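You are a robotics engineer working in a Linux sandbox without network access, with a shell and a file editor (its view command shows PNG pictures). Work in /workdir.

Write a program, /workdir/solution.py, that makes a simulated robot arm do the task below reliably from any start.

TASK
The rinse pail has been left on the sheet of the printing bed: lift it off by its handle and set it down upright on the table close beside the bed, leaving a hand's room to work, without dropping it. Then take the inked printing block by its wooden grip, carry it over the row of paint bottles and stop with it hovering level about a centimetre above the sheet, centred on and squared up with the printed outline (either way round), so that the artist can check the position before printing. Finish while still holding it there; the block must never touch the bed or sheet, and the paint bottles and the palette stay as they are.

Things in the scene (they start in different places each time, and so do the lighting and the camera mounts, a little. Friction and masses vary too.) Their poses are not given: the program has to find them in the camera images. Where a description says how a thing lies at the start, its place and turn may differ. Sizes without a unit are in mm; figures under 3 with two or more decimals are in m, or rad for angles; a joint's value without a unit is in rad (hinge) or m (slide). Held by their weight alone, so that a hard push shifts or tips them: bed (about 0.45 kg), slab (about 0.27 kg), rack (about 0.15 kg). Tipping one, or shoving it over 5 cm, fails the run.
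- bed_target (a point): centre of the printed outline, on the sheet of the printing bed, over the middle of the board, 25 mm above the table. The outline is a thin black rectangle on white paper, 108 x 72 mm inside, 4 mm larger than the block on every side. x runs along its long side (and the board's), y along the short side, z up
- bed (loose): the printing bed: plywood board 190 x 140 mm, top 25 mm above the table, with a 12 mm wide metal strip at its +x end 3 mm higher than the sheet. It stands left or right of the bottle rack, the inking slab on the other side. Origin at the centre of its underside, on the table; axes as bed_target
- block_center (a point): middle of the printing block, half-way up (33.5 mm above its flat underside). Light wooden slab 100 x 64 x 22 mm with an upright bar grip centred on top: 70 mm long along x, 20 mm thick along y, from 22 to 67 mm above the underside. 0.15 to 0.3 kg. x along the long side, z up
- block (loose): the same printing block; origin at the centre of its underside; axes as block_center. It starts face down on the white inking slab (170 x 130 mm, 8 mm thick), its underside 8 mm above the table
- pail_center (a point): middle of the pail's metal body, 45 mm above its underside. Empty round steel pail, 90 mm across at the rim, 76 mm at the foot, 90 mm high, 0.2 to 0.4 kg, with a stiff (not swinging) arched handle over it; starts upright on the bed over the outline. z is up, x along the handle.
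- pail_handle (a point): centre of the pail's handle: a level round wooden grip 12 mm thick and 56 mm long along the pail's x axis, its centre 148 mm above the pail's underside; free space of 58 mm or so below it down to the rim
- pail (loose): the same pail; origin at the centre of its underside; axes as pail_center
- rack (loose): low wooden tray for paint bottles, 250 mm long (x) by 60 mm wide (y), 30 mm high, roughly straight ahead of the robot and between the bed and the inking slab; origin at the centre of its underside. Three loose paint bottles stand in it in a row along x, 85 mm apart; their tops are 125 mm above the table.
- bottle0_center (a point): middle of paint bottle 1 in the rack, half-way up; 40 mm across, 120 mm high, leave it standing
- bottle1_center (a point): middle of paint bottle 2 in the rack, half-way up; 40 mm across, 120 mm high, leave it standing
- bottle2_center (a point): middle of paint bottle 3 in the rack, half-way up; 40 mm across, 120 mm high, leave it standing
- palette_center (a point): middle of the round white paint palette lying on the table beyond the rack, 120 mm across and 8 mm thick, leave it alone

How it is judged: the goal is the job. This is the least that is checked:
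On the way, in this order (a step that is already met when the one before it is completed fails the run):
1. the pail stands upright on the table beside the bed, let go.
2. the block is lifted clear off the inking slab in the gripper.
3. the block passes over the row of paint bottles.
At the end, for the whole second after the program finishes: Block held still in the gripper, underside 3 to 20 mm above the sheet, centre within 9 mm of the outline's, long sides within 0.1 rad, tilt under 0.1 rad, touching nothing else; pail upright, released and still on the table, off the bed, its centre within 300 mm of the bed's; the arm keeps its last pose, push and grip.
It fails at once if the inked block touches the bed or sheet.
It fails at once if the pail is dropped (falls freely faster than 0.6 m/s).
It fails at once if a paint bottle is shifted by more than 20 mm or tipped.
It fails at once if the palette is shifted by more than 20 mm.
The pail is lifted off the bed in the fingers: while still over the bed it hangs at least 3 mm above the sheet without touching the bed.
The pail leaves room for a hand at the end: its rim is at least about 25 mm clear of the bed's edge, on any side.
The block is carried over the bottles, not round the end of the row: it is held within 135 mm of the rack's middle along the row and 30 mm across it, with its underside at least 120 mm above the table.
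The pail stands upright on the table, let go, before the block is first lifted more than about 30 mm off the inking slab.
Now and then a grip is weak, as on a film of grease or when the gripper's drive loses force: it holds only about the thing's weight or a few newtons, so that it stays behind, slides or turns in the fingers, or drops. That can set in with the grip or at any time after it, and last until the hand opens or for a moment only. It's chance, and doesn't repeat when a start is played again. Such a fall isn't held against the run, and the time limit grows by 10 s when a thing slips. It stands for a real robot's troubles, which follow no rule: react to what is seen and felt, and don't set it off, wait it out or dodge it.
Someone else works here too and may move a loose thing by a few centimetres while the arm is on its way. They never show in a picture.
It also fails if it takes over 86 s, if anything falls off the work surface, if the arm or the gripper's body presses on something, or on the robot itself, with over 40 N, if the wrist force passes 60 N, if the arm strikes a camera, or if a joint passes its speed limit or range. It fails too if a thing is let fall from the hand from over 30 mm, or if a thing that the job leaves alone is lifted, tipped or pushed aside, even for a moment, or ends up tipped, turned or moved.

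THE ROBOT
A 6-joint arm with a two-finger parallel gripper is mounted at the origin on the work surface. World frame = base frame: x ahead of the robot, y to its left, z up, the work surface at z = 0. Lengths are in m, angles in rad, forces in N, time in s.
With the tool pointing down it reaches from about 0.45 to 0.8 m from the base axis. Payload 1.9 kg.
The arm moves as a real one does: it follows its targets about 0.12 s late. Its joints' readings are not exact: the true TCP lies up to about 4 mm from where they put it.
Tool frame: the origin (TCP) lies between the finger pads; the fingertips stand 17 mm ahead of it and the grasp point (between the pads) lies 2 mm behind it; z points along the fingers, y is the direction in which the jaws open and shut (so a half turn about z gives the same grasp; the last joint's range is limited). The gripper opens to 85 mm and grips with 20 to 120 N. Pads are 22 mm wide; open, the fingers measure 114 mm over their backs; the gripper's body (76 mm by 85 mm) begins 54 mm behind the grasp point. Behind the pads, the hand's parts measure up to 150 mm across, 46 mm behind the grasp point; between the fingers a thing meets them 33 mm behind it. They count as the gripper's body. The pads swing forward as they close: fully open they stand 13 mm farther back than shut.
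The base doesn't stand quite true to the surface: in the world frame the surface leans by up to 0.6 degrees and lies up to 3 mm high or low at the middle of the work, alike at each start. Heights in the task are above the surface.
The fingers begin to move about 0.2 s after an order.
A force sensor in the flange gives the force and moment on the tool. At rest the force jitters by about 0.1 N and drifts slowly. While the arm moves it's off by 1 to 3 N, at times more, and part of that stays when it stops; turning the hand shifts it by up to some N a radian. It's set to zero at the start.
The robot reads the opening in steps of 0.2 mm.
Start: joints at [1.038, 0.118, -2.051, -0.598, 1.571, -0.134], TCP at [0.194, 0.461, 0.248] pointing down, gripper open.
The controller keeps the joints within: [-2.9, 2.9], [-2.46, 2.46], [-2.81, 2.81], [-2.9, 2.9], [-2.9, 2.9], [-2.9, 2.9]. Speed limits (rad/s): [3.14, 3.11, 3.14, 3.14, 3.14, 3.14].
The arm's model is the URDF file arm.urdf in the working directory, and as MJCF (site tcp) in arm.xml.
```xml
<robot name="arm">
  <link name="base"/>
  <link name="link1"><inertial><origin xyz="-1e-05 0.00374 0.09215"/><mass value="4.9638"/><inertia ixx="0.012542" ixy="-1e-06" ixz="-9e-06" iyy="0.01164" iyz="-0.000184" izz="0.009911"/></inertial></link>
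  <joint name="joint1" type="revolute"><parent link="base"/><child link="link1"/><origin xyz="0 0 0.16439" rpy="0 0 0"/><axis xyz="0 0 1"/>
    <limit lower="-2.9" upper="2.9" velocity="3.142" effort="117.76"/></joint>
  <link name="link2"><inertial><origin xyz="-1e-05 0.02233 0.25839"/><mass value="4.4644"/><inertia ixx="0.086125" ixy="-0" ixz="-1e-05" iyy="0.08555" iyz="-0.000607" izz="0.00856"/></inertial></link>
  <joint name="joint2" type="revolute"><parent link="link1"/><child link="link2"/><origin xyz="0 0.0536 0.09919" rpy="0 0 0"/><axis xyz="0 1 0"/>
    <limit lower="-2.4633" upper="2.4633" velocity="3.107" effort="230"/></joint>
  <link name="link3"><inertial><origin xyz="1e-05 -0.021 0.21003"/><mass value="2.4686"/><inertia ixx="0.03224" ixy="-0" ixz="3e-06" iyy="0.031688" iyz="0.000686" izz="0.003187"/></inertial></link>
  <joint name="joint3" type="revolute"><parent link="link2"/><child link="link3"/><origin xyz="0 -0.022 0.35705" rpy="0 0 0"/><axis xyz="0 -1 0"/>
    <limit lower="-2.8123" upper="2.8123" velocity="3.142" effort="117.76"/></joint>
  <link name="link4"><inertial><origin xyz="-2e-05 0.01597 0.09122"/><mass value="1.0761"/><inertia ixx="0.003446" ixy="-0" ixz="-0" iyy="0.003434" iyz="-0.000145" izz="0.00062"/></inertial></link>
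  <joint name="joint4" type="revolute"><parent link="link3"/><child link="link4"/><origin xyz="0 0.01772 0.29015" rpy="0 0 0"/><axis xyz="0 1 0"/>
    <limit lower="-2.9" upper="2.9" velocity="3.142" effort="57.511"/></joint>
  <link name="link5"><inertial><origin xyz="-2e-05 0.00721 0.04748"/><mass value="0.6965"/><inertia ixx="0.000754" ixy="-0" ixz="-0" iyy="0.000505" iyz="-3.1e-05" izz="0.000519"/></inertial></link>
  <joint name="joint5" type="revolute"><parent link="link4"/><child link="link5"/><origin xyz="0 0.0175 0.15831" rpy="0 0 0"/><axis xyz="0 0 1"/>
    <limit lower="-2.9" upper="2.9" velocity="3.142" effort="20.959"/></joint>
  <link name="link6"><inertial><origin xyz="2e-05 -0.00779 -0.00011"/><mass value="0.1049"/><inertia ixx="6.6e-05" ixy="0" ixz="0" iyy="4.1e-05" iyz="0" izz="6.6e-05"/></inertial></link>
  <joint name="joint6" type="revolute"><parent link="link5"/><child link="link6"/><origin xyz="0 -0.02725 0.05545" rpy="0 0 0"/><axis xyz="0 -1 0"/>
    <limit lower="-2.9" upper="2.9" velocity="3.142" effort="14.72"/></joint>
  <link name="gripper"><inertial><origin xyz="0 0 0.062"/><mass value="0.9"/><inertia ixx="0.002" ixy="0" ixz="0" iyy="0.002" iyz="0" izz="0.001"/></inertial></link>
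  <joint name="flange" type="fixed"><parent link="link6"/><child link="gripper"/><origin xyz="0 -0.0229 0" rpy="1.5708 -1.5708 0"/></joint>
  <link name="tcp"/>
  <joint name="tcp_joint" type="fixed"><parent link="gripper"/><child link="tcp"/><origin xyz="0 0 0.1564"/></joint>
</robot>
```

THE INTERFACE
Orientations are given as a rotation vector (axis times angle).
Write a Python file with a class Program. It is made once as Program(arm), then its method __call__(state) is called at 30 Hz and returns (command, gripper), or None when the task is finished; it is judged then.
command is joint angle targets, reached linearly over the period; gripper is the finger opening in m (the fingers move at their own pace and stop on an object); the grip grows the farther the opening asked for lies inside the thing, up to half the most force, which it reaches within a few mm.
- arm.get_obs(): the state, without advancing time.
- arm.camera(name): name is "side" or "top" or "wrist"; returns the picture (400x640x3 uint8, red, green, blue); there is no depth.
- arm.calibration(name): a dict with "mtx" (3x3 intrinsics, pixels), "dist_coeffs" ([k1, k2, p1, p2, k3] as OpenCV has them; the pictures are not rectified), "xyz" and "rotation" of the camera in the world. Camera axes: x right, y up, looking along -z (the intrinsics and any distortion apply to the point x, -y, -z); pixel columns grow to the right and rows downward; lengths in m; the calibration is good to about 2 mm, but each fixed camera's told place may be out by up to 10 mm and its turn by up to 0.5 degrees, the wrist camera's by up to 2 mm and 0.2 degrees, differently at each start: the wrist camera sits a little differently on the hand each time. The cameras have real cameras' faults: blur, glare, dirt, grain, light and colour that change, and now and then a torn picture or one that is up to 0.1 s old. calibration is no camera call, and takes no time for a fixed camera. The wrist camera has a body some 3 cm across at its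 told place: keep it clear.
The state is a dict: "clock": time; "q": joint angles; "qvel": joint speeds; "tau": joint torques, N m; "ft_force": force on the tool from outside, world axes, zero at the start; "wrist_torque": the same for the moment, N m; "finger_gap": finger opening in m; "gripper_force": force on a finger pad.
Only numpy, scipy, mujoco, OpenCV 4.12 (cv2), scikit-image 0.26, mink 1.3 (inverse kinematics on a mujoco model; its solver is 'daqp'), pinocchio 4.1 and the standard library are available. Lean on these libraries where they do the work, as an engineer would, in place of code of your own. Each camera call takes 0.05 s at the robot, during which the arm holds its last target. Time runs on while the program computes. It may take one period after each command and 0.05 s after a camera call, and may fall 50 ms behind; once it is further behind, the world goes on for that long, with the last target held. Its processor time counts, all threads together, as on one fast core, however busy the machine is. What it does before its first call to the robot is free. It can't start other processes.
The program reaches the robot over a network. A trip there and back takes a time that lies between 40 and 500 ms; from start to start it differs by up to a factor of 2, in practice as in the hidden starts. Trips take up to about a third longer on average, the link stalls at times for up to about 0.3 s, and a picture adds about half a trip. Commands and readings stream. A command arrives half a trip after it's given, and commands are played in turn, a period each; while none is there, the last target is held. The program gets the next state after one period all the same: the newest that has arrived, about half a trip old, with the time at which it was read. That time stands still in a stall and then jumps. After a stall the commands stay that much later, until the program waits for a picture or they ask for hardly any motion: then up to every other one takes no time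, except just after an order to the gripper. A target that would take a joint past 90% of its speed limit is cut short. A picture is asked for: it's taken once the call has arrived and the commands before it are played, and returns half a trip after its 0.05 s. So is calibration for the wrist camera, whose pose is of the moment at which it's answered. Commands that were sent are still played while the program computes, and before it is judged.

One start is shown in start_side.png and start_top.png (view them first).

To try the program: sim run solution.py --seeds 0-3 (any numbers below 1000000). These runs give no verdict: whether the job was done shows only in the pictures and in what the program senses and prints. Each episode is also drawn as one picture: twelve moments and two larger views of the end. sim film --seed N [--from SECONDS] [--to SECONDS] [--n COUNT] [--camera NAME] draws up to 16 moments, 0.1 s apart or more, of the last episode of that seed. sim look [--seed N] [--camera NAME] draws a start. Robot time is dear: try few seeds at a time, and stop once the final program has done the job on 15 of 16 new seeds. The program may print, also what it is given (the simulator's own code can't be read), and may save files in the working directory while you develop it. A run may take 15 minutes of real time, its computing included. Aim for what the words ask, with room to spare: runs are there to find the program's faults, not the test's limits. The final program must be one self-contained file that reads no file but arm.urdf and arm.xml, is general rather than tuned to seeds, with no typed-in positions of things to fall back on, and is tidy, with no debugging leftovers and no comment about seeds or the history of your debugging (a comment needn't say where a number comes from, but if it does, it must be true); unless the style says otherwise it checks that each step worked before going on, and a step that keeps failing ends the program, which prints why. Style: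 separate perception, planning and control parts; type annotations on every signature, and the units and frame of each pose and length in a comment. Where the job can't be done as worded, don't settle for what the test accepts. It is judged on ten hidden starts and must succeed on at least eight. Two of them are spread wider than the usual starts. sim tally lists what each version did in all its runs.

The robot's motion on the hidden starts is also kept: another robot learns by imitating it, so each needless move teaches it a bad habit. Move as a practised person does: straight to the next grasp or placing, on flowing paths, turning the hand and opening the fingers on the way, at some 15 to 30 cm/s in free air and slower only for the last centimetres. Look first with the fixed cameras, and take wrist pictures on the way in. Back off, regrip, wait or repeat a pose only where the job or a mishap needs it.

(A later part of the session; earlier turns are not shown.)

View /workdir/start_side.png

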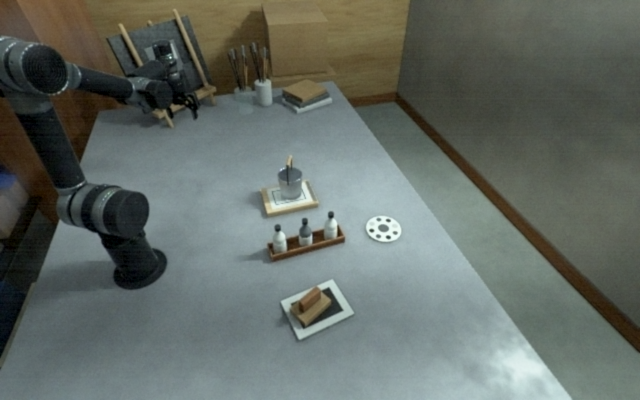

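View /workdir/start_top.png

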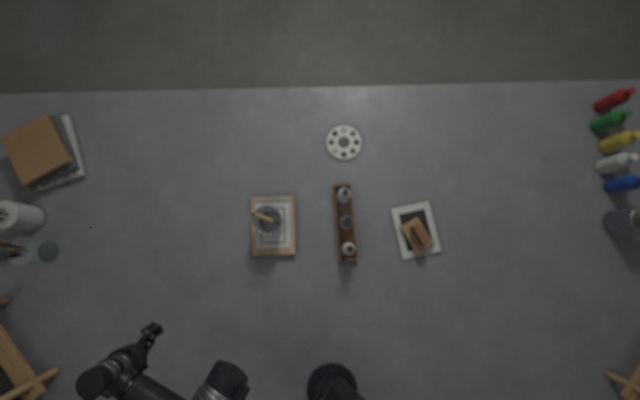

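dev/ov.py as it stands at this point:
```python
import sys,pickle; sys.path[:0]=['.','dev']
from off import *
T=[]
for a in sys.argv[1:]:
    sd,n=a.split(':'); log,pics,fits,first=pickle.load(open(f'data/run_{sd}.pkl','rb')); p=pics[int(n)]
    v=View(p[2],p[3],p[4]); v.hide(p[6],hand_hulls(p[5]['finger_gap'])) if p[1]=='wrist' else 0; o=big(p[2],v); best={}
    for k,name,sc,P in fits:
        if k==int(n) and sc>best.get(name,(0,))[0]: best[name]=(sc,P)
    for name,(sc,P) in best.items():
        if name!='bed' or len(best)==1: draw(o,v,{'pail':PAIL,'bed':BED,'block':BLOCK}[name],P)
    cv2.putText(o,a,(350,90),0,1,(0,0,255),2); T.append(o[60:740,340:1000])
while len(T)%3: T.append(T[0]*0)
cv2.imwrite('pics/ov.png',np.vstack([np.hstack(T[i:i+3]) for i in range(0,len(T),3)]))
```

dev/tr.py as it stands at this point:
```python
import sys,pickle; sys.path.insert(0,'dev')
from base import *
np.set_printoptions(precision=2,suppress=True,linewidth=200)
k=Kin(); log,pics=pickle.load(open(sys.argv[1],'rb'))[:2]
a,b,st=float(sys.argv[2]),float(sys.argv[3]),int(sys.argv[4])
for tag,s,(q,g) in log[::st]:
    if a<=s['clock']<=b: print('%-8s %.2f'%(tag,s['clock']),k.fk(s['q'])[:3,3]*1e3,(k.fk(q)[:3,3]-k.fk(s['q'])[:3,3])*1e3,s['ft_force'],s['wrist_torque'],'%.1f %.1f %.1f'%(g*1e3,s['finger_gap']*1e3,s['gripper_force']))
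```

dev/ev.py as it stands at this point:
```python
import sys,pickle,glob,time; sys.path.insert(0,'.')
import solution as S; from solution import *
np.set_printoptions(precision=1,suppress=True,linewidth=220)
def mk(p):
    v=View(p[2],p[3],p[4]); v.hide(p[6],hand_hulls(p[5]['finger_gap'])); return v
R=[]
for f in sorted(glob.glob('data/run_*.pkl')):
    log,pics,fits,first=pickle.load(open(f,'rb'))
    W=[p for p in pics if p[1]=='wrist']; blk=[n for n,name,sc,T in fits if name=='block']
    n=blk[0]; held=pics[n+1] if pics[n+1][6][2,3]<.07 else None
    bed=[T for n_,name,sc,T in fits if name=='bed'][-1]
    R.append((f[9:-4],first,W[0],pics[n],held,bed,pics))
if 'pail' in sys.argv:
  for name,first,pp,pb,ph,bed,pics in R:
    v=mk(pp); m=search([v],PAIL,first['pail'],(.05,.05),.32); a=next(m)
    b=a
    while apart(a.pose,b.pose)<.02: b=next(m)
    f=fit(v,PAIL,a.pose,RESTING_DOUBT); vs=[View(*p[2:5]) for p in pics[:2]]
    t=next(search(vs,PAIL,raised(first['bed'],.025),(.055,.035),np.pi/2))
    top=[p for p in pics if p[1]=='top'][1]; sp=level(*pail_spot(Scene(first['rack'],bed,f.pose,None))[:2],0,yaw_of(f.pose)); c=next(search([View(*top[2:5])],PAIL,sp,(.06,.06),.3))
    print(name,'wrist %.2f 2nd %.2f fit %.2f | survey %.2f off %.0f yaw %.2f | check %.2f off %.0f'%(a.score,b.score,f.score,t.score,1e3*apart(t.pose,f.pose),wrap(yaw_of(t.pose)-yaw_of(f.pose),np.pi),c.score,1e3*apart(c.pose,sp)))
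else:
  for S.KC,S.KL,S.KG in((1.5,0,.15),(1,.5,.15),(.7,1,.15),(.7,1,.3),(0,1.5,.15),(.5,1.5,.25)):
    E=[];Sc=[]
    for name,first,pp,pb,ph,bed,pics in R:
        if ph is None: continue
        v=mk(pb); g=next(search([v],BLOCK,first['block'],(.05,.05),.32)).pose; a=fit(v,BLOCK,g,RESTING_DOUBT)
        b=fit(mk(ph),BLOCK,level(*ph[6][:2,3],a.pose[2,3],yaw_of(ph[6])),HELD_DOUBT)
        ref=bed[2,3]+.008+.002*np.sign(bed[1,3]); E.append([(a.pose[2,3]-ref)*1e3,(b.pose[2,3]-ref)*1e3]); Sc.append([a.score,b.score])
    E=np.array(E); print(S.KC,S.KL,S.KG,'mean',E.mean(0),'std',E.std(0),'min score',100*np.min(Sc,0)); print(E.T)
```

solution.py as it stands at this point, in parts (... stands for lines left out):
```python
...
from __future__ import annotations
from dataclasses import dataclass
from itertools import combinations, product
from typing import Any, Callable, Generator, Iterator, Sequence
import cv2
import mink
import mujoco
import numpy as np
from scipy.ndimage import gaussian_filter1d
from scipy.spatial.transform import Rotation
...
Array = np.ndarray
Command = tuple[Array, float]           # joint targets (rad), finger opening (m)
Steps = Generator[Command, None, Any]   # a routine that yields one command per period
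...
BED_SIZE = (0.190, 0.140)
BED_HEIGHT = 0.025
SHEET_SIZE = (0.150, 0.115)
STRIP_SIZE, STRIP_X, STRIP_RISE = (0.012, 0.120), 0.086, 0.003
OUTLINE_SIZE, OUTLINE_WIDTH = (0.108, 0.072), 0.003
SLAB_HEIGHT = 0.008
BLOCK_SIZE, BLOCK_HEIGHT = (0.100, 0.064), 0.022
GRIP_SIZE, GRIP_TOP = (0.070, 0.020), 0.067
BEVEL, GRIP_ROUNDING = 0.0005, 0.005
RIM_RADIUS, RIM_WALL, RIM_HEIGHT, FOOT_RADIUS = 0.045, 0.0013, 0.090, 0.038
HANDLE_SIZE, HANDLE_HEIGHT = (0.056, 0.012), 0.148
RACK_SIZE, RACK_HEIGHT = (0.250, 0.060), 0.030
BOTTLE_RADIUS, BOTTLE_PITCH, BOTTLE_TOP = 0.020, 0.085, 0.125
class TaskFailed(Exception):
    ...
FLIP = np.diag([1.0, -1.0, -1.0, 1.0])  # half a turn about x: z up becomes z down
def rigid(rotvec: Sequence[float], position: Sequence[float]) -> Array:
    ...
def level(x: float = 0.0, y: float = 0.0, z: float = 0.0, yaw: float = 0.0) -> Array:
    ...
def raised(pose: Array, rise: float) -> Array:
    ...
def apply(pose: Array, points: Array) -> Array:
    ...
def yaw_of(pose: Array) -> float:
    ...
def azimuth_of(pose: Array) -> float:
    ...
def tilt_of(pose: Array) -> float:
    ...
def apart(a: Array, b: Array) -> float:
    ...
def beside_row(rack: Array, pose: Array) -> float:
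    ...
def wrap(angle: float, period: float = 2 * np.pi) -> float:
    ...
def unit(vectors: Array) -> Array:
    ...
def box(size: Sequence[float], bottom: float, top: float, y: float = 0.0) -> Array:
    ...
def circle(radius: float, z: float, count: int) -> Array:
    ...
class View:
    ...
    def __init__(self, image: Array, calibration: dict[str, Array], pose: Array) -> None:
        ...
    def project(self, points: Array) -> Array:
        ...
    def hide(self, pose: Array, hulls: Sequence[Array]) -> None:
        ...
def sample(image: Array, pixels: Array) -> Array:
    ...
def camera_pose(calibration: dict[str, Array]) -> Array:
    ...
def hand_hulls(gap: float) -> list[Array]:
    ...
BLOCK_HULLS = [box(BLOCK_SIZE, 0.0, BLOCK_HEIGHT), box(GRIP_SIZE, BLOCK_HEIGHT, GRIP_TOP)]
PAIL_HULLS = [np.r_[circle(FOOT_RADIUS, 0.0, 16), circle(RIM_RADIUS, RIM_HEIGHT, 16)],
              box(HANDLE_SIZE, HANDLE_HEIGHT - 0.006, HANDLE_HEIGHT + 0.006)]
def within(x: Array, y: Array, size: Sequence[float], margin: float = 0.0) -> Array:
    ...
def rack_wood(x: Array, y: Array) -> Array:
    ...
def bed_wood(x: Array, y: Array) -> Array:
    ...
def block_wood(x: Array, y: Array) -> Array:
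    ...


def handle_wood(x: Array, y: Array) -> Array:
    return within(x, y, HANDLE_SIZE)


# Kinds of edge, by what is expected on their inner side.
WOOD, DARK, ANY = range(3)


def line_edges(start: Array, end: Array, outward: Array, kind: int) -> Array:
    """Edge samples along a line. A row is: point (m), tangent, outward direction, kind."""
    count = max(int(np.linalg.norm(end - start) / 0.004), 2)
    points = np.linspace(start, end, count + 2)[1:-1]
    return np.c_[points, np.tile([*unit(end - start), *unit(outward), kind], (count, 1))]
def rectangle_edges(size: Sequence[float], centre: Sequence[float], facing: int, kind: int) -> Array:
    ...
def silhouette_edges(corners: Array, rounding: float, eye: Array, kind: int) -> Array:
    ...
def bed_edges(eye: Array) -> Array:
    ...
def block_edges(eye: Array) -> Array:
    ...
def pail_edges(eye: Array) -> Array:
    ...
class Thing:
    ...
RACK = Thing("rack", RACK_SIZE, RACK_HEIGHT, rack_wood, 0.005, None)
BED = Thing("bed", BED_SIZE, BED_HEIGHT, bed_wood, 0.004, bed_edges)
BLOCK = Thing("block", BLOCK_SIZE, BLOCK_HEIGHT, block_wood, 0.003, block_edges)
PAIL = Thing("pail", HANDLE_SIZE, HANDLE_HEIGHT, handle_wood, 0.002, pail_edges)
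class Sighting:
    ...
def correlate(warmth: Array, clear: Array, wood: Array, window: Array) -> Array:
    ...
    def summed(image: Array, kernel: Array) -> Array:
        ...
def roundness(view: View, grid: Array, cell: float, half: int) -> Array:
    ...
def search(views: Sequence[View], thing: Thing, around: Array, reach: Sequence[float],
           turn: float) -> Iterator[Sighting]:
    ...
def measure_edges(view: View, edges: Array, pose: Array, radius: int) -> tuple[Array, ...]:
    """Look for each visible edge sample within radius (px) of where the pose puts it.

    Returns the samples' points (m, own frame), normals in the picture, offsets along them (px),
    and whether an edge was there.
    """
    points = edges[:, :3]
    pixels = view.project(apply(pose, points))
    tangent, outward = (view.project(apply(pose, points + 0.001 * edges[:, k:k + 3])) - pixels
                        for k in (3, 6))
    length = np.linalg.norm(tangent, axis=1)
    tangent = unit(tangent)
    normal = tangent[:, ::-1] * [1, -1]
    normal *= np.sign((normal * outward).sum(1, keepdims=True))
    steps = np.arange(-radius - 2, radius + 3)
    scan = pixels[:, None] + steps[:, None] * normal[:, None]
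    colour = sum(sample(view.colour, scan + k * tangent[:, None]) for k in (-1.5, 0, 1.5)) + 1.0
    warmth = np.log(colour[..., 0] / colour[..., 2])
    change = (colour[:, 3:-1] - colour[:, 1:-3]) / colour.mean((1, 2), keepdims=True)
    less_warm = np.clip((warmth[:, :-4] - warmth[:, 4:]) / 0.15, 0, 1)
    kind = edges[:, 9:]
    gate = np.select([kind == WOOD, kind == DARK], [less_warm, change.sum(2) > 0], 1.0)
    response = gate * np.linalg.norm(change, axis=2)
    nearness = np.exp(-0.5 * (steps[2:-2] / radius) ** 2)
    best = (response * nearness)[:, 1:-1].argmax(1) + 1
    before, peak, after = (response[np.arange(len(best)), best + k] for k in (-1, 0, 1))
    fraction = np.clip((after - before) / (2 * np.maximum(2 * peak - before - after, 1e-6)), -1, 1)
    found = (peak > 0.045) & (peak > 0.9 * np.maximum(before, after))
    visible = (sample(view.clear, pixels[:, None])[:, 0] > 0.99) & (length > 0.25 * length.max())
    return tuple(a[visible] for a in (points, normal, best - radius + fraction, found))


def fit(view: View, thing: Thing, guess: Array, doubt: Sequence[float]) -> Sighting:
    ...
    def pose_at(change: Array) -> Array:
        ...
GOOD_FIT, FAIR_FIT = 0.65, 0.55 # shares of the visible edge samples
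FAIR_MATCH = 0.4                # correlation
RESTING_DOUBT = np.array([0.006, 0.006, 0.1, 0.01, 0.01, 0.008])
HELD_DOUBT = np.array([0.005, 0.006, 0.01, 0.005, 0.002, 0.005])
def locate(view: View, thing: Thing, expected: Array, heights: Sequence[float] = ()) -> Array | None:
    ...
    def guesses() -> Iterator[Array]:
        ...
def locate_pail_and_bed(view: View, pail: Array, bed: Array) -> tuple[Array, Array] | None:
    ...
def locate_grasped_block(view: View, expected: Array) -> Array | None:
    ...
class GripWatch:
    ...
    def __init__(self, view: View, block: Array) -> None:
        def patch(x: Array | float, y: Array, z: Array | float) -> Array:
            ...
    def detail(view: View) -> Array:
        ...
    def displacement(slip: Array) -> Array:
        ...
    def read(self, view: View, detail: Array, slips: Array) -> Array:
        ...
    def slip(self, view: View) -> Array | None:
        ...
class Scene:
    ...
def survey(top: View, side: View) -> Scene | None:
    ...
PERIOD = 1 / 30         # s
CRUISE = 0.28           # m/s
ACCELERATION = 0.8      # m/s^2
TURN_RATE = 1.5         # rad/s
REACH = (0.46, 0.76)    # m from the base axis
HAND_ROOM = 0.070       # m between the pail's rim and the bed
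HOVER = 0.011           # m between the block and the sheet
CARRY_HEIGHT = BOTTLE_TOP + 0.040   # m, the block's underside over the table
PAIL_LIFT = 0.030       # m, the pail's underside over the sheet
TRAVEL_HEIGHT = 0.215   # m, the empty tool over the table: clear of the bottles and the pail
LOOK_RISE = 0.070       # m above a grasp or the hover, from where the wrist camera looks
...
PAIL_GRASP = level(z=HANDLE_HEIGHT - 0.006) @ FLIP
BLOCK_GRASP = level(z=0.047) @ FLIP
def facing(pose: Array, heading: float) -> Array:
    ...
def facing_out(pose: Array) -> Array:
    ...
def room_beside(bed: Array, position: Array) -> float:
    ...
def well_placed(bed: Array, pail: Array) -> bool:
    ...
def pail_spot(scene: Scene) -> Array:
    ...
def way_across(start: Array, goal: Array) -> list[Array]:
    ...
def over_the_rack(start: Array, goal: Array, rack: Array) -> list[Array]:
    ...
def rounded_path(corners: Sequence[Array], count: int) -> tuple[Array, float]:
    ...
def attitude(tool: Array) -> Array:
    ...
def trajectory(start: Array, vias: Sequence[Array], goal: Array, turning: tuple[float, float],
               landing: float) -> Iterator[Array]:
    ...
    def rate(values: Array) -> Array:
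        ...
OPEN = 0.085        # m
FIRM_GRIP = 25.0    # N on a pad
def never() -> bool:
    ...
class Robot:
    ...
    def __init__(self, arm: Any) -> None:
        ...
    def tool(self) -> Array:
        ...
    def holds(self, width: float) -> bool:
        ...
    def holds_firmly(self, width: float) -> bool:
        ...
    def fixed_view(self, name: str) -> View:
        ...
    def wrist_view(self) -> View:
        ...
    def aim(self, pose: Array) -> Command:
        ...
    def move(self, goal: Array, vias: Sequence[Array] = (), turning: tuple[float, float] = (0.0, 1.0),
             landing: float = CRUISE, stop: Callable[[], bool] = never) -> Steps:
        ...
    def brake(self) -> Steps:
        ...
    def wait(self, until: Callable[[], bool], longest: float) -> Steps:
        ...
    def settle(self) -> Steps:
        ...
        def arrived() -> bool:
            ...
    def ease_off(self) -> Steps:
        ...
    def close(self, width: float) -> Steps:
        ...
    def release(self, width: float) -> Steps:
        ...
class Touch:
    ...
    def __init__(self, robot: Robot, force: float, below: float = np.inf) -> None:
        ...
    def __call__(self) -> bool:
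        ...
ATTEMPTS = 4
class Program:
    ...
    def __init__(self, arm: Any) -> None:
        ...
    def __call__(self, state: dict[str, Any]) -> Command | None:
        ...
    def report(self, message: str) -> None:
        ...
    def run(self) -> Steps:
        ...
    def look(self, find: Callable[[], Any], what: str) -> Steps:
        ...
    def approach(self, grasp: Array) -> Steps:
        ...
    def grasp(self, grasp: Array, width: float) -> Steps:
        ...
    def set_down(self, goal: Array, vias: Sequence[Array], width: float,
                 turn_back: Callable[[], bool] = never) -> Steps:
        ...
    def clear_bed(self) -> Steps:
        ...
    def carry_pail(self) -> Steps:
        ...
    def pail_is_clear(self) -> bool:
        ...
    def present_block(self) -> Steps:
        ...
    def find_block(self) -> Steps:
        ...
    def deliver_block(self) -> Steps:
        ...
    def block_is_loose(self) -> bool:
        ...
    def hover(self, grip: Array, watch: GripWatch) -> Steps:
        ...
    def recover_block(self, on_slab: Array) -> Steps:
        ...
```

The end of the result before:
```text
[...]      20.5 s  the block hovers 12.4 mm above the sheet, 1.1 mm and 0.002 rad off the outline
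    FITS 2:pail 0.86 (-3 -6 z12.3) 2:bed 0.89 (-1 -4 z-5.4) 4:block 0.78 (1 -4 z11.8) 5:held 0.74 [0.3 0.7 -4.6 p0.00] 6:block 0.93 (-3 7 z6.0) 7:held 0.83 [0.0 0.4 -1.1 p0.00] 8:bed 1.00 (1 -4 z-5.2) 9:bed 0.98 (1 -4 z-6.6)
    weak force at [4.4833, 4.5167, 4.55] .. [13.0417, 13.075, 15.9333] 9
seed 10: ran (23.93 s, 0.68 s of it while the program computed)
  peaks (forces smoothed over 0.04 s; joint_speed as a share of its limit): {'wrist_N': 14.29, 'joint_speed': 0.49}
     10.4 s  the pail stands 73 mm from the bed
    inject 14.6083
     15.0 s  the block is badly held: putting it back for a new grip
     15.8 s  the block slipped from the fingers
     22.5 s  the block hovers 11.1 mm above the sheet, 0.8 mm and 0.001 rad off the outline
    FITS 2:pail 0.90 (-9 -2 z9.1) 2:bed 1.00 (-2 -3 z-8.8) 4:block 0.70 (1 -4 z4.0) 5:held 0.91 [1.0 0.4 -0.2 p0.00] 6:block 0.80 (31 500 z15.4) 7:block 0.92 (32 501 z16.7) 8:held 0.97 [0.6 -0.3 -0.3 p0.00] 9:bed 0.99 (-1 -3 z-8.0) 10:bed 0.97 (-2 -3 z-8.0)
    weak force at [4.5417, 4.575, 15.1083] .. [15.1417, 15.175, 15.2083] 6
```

```bash
cd /workdir; python dev/ov.py 18:3 15:4 15:5 10:6 10:2 10:10; grep drawn data/out_10.txt; python dev/tr.py data/run_10.pkl 14.5 16.6 2
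```

View /workdir/pics/ov.png

```text
seed 10 drawn, picture: /workdir/pics/film_42_10.png
         14.51 [505.43  62.41 212.13] [ 3.75 63.48 -3.05] [ 1.99  1.79 -2.12] [-0.03  0.05  0.01] 0.0 19.3 59.1
         14.57 [506.58  80.97 212.27] [ 3.29 63.27 -6.39] [ 2.7   1.5  -1.92] [-0.03  0.04  0.  ] 0.0 19.3 59.1
         14.64 [507.44  99.53 211.6 ] [  3.12  62.45 -10.97] [ 2.92  2.   -2.06] [-0.03  0.05  0.01] 0.0 19.3 59.1
         14.71 [507.96 118.   209.74] [  3.18  59.37 -16.99] [ 2.32  1.93 -1.81] [-0.02  0.03  0.01] 0.0 19.3 59.1
         14.78 [508.   136.19 206.1 ] [  3.55  51.66 -23.46] [ 1.97  2.49 -2.78] [-0.03  0.07  0.  ] 0.0 19.3 59.1
         14.84 [508.85 153.82 201.43] [  2.89  39.13 -30.49] [ 2.62  2.52 -1.83] [0.02 0.05 0.02] 0.0 19.3 59.1
         14.91 [509.86 169.48 194.69] [  1.95  25.14 -34.38] [ 2.69  2.62 -0.12] [ 0.03  0.04 -0.  ] 0.0 22.5 0.0
         14.97 [510.68 181.22 185.6 ] [  1.16  14.34 -31.21] [ 2.51  2.37 -0.26] [0.03 0.09 0.01] 0.0 23.2 0.0
         15.04 [512.43 188.35 175.93] [ -0.58   7.39 -22.6 ] [3.15 2.75 0.46] [0.03 0.03 0.  ] 0.0 23.2 0.0
         15.11 [512.75 191.43 165.42] [ -0.91   4.31 -10.78] [ 3.24  2.25 -0.36] [-0.01  0.06 -0.01] 0.0 19.7 0.0
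         15.18 [511.95 192.4  157.14] [-0.11  3.34 -0.  ] [ 2.45  1.86 -0.76] [-0.04  0.07  0.  ] 0.0 10.0 0.0
         15.24 [511.63 192.84 153.89] [0.21 2.9  4.63] [ 2.05  1.97 -0.55] [-0.05  0.07 -0.01] 0.0 0.7 0.0
         15.31 [511.59 193.31 153.95] [0.25 2.43 4.84] [ 2.01  1.94 -0.68] [-0.06  0.07 -0.  ] 85.0 0.0 0.0
         15.38 [511.61 193.82 155.22] [0.23 1.92 3.57] [2.18 1.92 0.37] [-0.04  0.03 -0.01] 85.0 0.0 0.0
         15.44 [511.26 194.24 156.65] [0.58 1.5  2.14] [ 2.29  2.2  -0.39] [-0.03  0.05  0.01] 85.0 0.0 0.0
         15.51 [511.41 194.73 157.92] [0.44 1.01 0.87] [ 2.53  2.07 -0.1 ] [-0.02  0.05  0.  ] 85.0 0.0 0.0
         15.57 [511.63 195.12 158.48] [0.21 0.62 0.31] [ 2.47  1.64 -0.43] [-0.02  0.04  0.01] 85.0 0.0 0.0
         15.64 [511.65 195.35 158.56] [0.19 0.39 0.23] [ 2.22  1.51 -0.18] [-0.02  0.04  0.01] 85.0 8.4 0.0
         15.71 [511.65 195.5  158.6 ] [0.2  0.24 0.19] [ 2.14  1.75 -0.21] [-0.03  0.04  0.01] 85.0 18.2 0.0
         15.78 [511.69 195.6  158.66] [0.16 0.13 0.17] [ 2.43  1.76 -0.62] [-0.02  0.05 -0.  ] 85.0 28.3 0.0
         15.84 [511.73 195.68 158.72] [0.11 0.06 1.  ] [ 2.38  1.54 -0.72] [-0.02  0.04  0.01] 85.0 38.3 0.0
         15.91 [511.76 195.71 158.76] [0.08 0.03 4.56] [ 2.55  1.2  -0.34] [-0.02  0.03  0.01] 85.0 48.2 0.0
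         15.97 [511.75 195.72 158.74] [ 0.1   0.02 11.68] [ 2.21  1.5  -0.45] [-0.01  0.03  0.01] 85.0 58.0 0.0
         16.04 [511.51 195.66 159.2 ] [ 0.33  0.05 21.81] [ 2.56  1.4  -0.76] [-0.03  0.04  0.01] 85.0 67.7 0.0
         16.11 [511.15 195.57 161.72] [ 0.7  -0.03 31.73] [ 2.77  1.3  -1.59] [-0.03  0.04 -0.01] 85.0 76.8 0.0
         16.18 [510.99 195.53 167.76] [ 0.87 -0.37 36.26] [ 2.39  1.37 -1.43] [-0.02  0.02 -0.  ] 85.0 84.4 0.0
         16.24 [511.07 195.55 177.42] [ 0.81 -1.04 33.66] [ 3.08  1.77 -0.79] [-0.02  0.03  0.  ] 85.0 85.0 0.0
         16.31 [511.43 195.65 189.58] [ 0.49 -2.2  24.83] [ 1.79  2.58 -0.86] [-0.02  0.03 -0.01] 85.0 85.0 0.0
         16.38 [511.98 195.78 201.57] [-0.04 -3.23 13.42] [2.38 1.92 0.4 ] [-0.02  0.04  0.  ] 85.0 85.0 0.0
         16.44 [512.3  195.86 210.59] [-0.35 -3.47  4.41] [2.58 2.19 0.85] [-0.02  0.03 -0.01] 85.0 85.0 0.0
         16.51 [512.14 195.82 215.29] [-0.18 -3.43 -0.29] [2.46 2.17 0.11] [-0.02  0.03 -0.01] 85.0 85.0 0.0
         16.57 [511.55 195.53 216.03] [ 0.4  -3.13 -1.03] [ 2.46  1.87 -0.48] [-0.02  0.06  0.  ] 85.0 85.0 0.0
```

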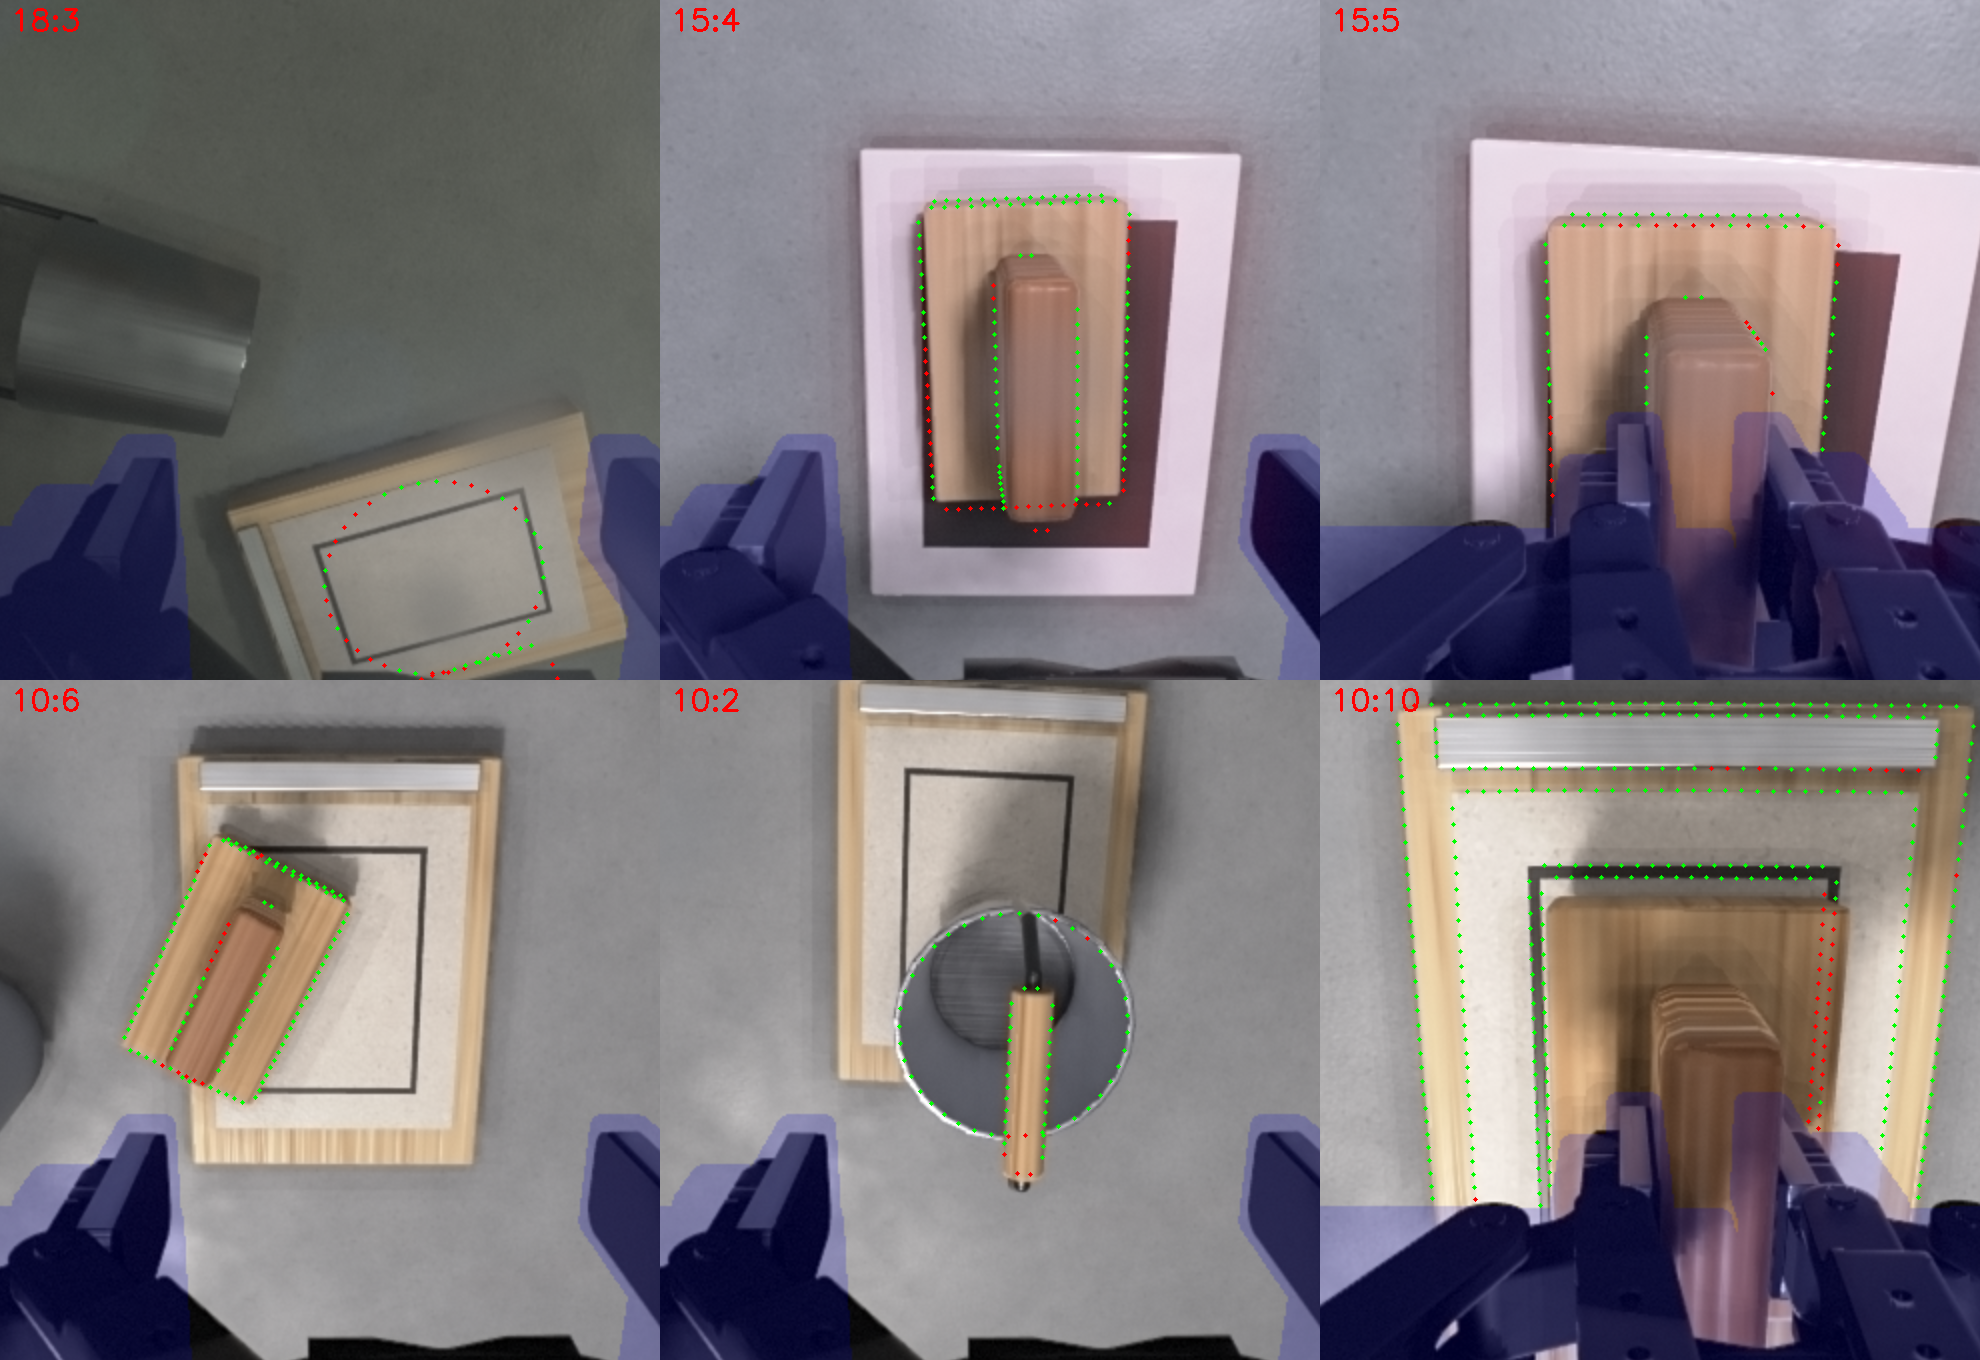

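```bash
cd /workdir; python - <<'E'
exec(open('dev/ed.py').read())
rep('''    less_warm = np.clip((warmth[:, :-4] - warmth[:, 4:]) / KG''' if 0 else '''    less_warm = np.clip((warmth[:, :-4] - warmth[:, 4:]) / 0.15, 0, 1)
''','''    less_warm = np.clip((warmth[:, :-4] - warmth[:, 4:]) / 0.15, 0, 1)
    chroma = (colour[..., 0] - colour[..., 2]) / colour.mean((1, 2))[:, None]
    if KX: less_warm = np.minimum(less_warm, np.clip((chroma[:, :-4] - chroma[:, 4:]) / KX, 0, 1))
''')
rep("WOOD, DARK, ANY = range(3)","WOOD, DARK, ANY = range(3)\nKX=0")
save()
E
cat > dev/ev2.py <<'E'
import sys,pickle,glob,time; sys.path.insert(0,'.')
import solution as S; from solution import *
np.set_printoptions(precision=1,suppress=True,linewidth=220)
def mk(p):
    v=View(p[2],p[3],p[4]); v.hide(p[6],hand_hulls(p[5]['finger_gap'])); return v
R=[]
for f in sorted(glob.glob('data/run_*.pkl')):
    log,pics,fits,first=pickle.load(open(f,'rb'))
    blk=[n for n,name,sc,T in fits if name=='block']
    if not blk: continue
    n=blk[0]; beds=[(n_,T) for n_,name,sc,T in fits if name=='bed']
    R.append((f[9:-4],first,mk(pics[n]),beds,pics))
print([r[0] for r in R])
for S.KX in(0,.08,.15,.25):
  for z0 in (0,1):
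    E=[];Sc=[];B=[];M=[]
    for name,first,v,beds,pics in R:
        bed=beds[-1][1]; m=next(search([v],BLOCK,raised(first['block'],z0*beds[0][1][2,3]),(.05,.05),.32)); ref=bed[2,3]+.008+.002*np.sign(bed[1,3])
        F=[fit(v,BLOCK,m.pose@level(dx,dy,0,0),RESTING_DOUBT) for dx,dy in((0,0),(.002,0),(-.002,0),(0,.002),(0,-.002))]
        e=np.array([(a.pose[2,3]-ref)*1e3 for a in F]); E.append(e); Sc.append(F[0].score)
        if z0:
          for n,T in beds[-2:]:
            w=mk(pics[n]); w.hide(pics[n][6]@np.linalg.inv(BLOCK_GRASP),BLOCK_HULLS); mm=next(search([w],BED,bed,(.05,.05),.32)); M.append(mm.score); B.append(fit(w,BED,mm.pose,RESTING_DOUBT).score)
    E=np.array(E); print(S.KX,z0,'mean %.1f std %.2f within %.2f minscore %.2f'%(E.mean(),E.std(),E.std(1).mean(),min(Sc)),B and 'bed fit min %.2f match min %.2f'%(min(B),min(M)),E.max(1))
E
python dev/ev2.py
```

```text
['10', '11', '12', '13', '14', '15', '16', '17', '19', '3', '4', '5', '6', '7', '8', '9']
0 0 mean 1.8 std 2.17 within 0.26 minscore 0.65 [] [ 2.1  2.1  2.6  3.7  0.2 12.   0.   2.6  1.4  4.2  0.7  0.4 -0.3  3.1 -0.  -0.5]
0 1 mean 1.6 std 1.97 within 0.20 minscore 0.65 bed fit min 0.86 match min 0.83 [ 2.   2.   2.6  3.6  0.2  8.9 -0.1  2.1  1.5  4.   0.2  0.3 -0.4  2.9 -0.1 -0.5]
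0.08 0 mean 1.7 std 1.97 within 0.18 minscore 0.65 [] [ 2.1  2.1  2.6  3.7  0.3  8.4  0.   2.6  1.8  4.2  0.5  0.4 -0.3  3.1  0.  -0.5]
0.08 1 mean 1.6 std 1.92 within 0.19 minscore 0.65 bed fit min 0.86 match min 0.83 [ 2.   2.   2.6  3.6  0.2  8.4 -0.   2.1  1.6  4.   0.2  0.3 -0.4  2.9 -0.1 -0.5]
0.15 0 mean 1.6 std 1.79 within 0.17 minscore 0.65 [] [ 2.2  2.1  2.6  3.6  0.2  8.  -0.1  2.8  0.4  4.1  0.5  0.4 -0.3  2.7 -0.  -0.5]
0.15 1 mean 1.4 std 1.72 within 0.16 minscore 0.65 bed fit min 0.87 match min 0.83 [ 2.   2.   2.5  3.6  0.1  7.4 -0.2  2.5  0.3  3.9  0.3  0.3 -0.4  2.4 -0.1 -0.6]
0.25 0 mean 1.3 std 1.78 within 0.15 minscore 0.68 [] [ 2.2  2.1  2.5  3.6  0.3  7.5 -0.1  2.4  0.   3.8 -0.2  0.4 -0.4  1.6 -0.1 -0.6]
0.25 1 mean 1.2 std 1.69 within 0.14 minscore 0.69 bed fit min 0.85 match min 0.83 [ 2.   1.9  2.5  3.5  0.2  6.8 -0.2  2.3 -0.1  3.7 -0.4  0.3 -0.5  1.2 -0.1 -0.6]
```

```bash
cd /workdir; python - <<'E'
exec(open('dev/ed.py').read())
rep("np.minimum(less_warm, np.clip((chroma[:, :-4] - chroma[:, 4:]) / KX, 0, 1))","np.clip((chroma[:, :-4] - chroma[:, 4:]) / KX, 0, 1)")
save()
E
sed -i 's/for z0 in (0,1)/for z0 in (1,)/' dev/ev2.py; python dev/ev2.py
```

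```text
['10', '11', '12', '13', '14', '15', '16', '17', '19', '3', '4', '5', '6', '7', '8', '9']
0 1 mean 1.6 std 1.97 within 0.20 minscore 0.65 bed fit min 0.86 match min 0.83 [ 2.   2.   2.6  3.6  0.2  8.9 -0.1  2.1  1.5  4.   0.2  0.3 -0.4  2.9 -0.1 -0.5]
0.08 1 mean -0.5 std 1.28 within 0.09 minscore 0.67 bed fit min 0.84 match min 0.83 [ 0.4 -1.   1.2  1.  -1.5  0.9 -2.2 -1.  -1.2  0.2 -0.7 -1.8 -0.2  2.3 -1.2 -2. ]
0.15 1 mean -0.6 std 1.19 within 0.10 minscore 0.65 bed fit min 0.86 match min 0.83 [ 0.4 -1.   1.1  0.9 -1.5  0.9 -2.1 -1.1 -1.5  0.  -0.7 -1.8 -0.6  1.8 -1.2 -2.1]
0.25 1 mean -0.7 std 1.15 within 0.10 minscore 0.66 bed fit min 0.86 match min 0.83 [ 0.3 -1.   1.1  0.8 -1.6  1.  -2.  -1.2 -1.5  0.1 -1.5 -1.7 -0.9  0.8 -1.2 -2. ]
```

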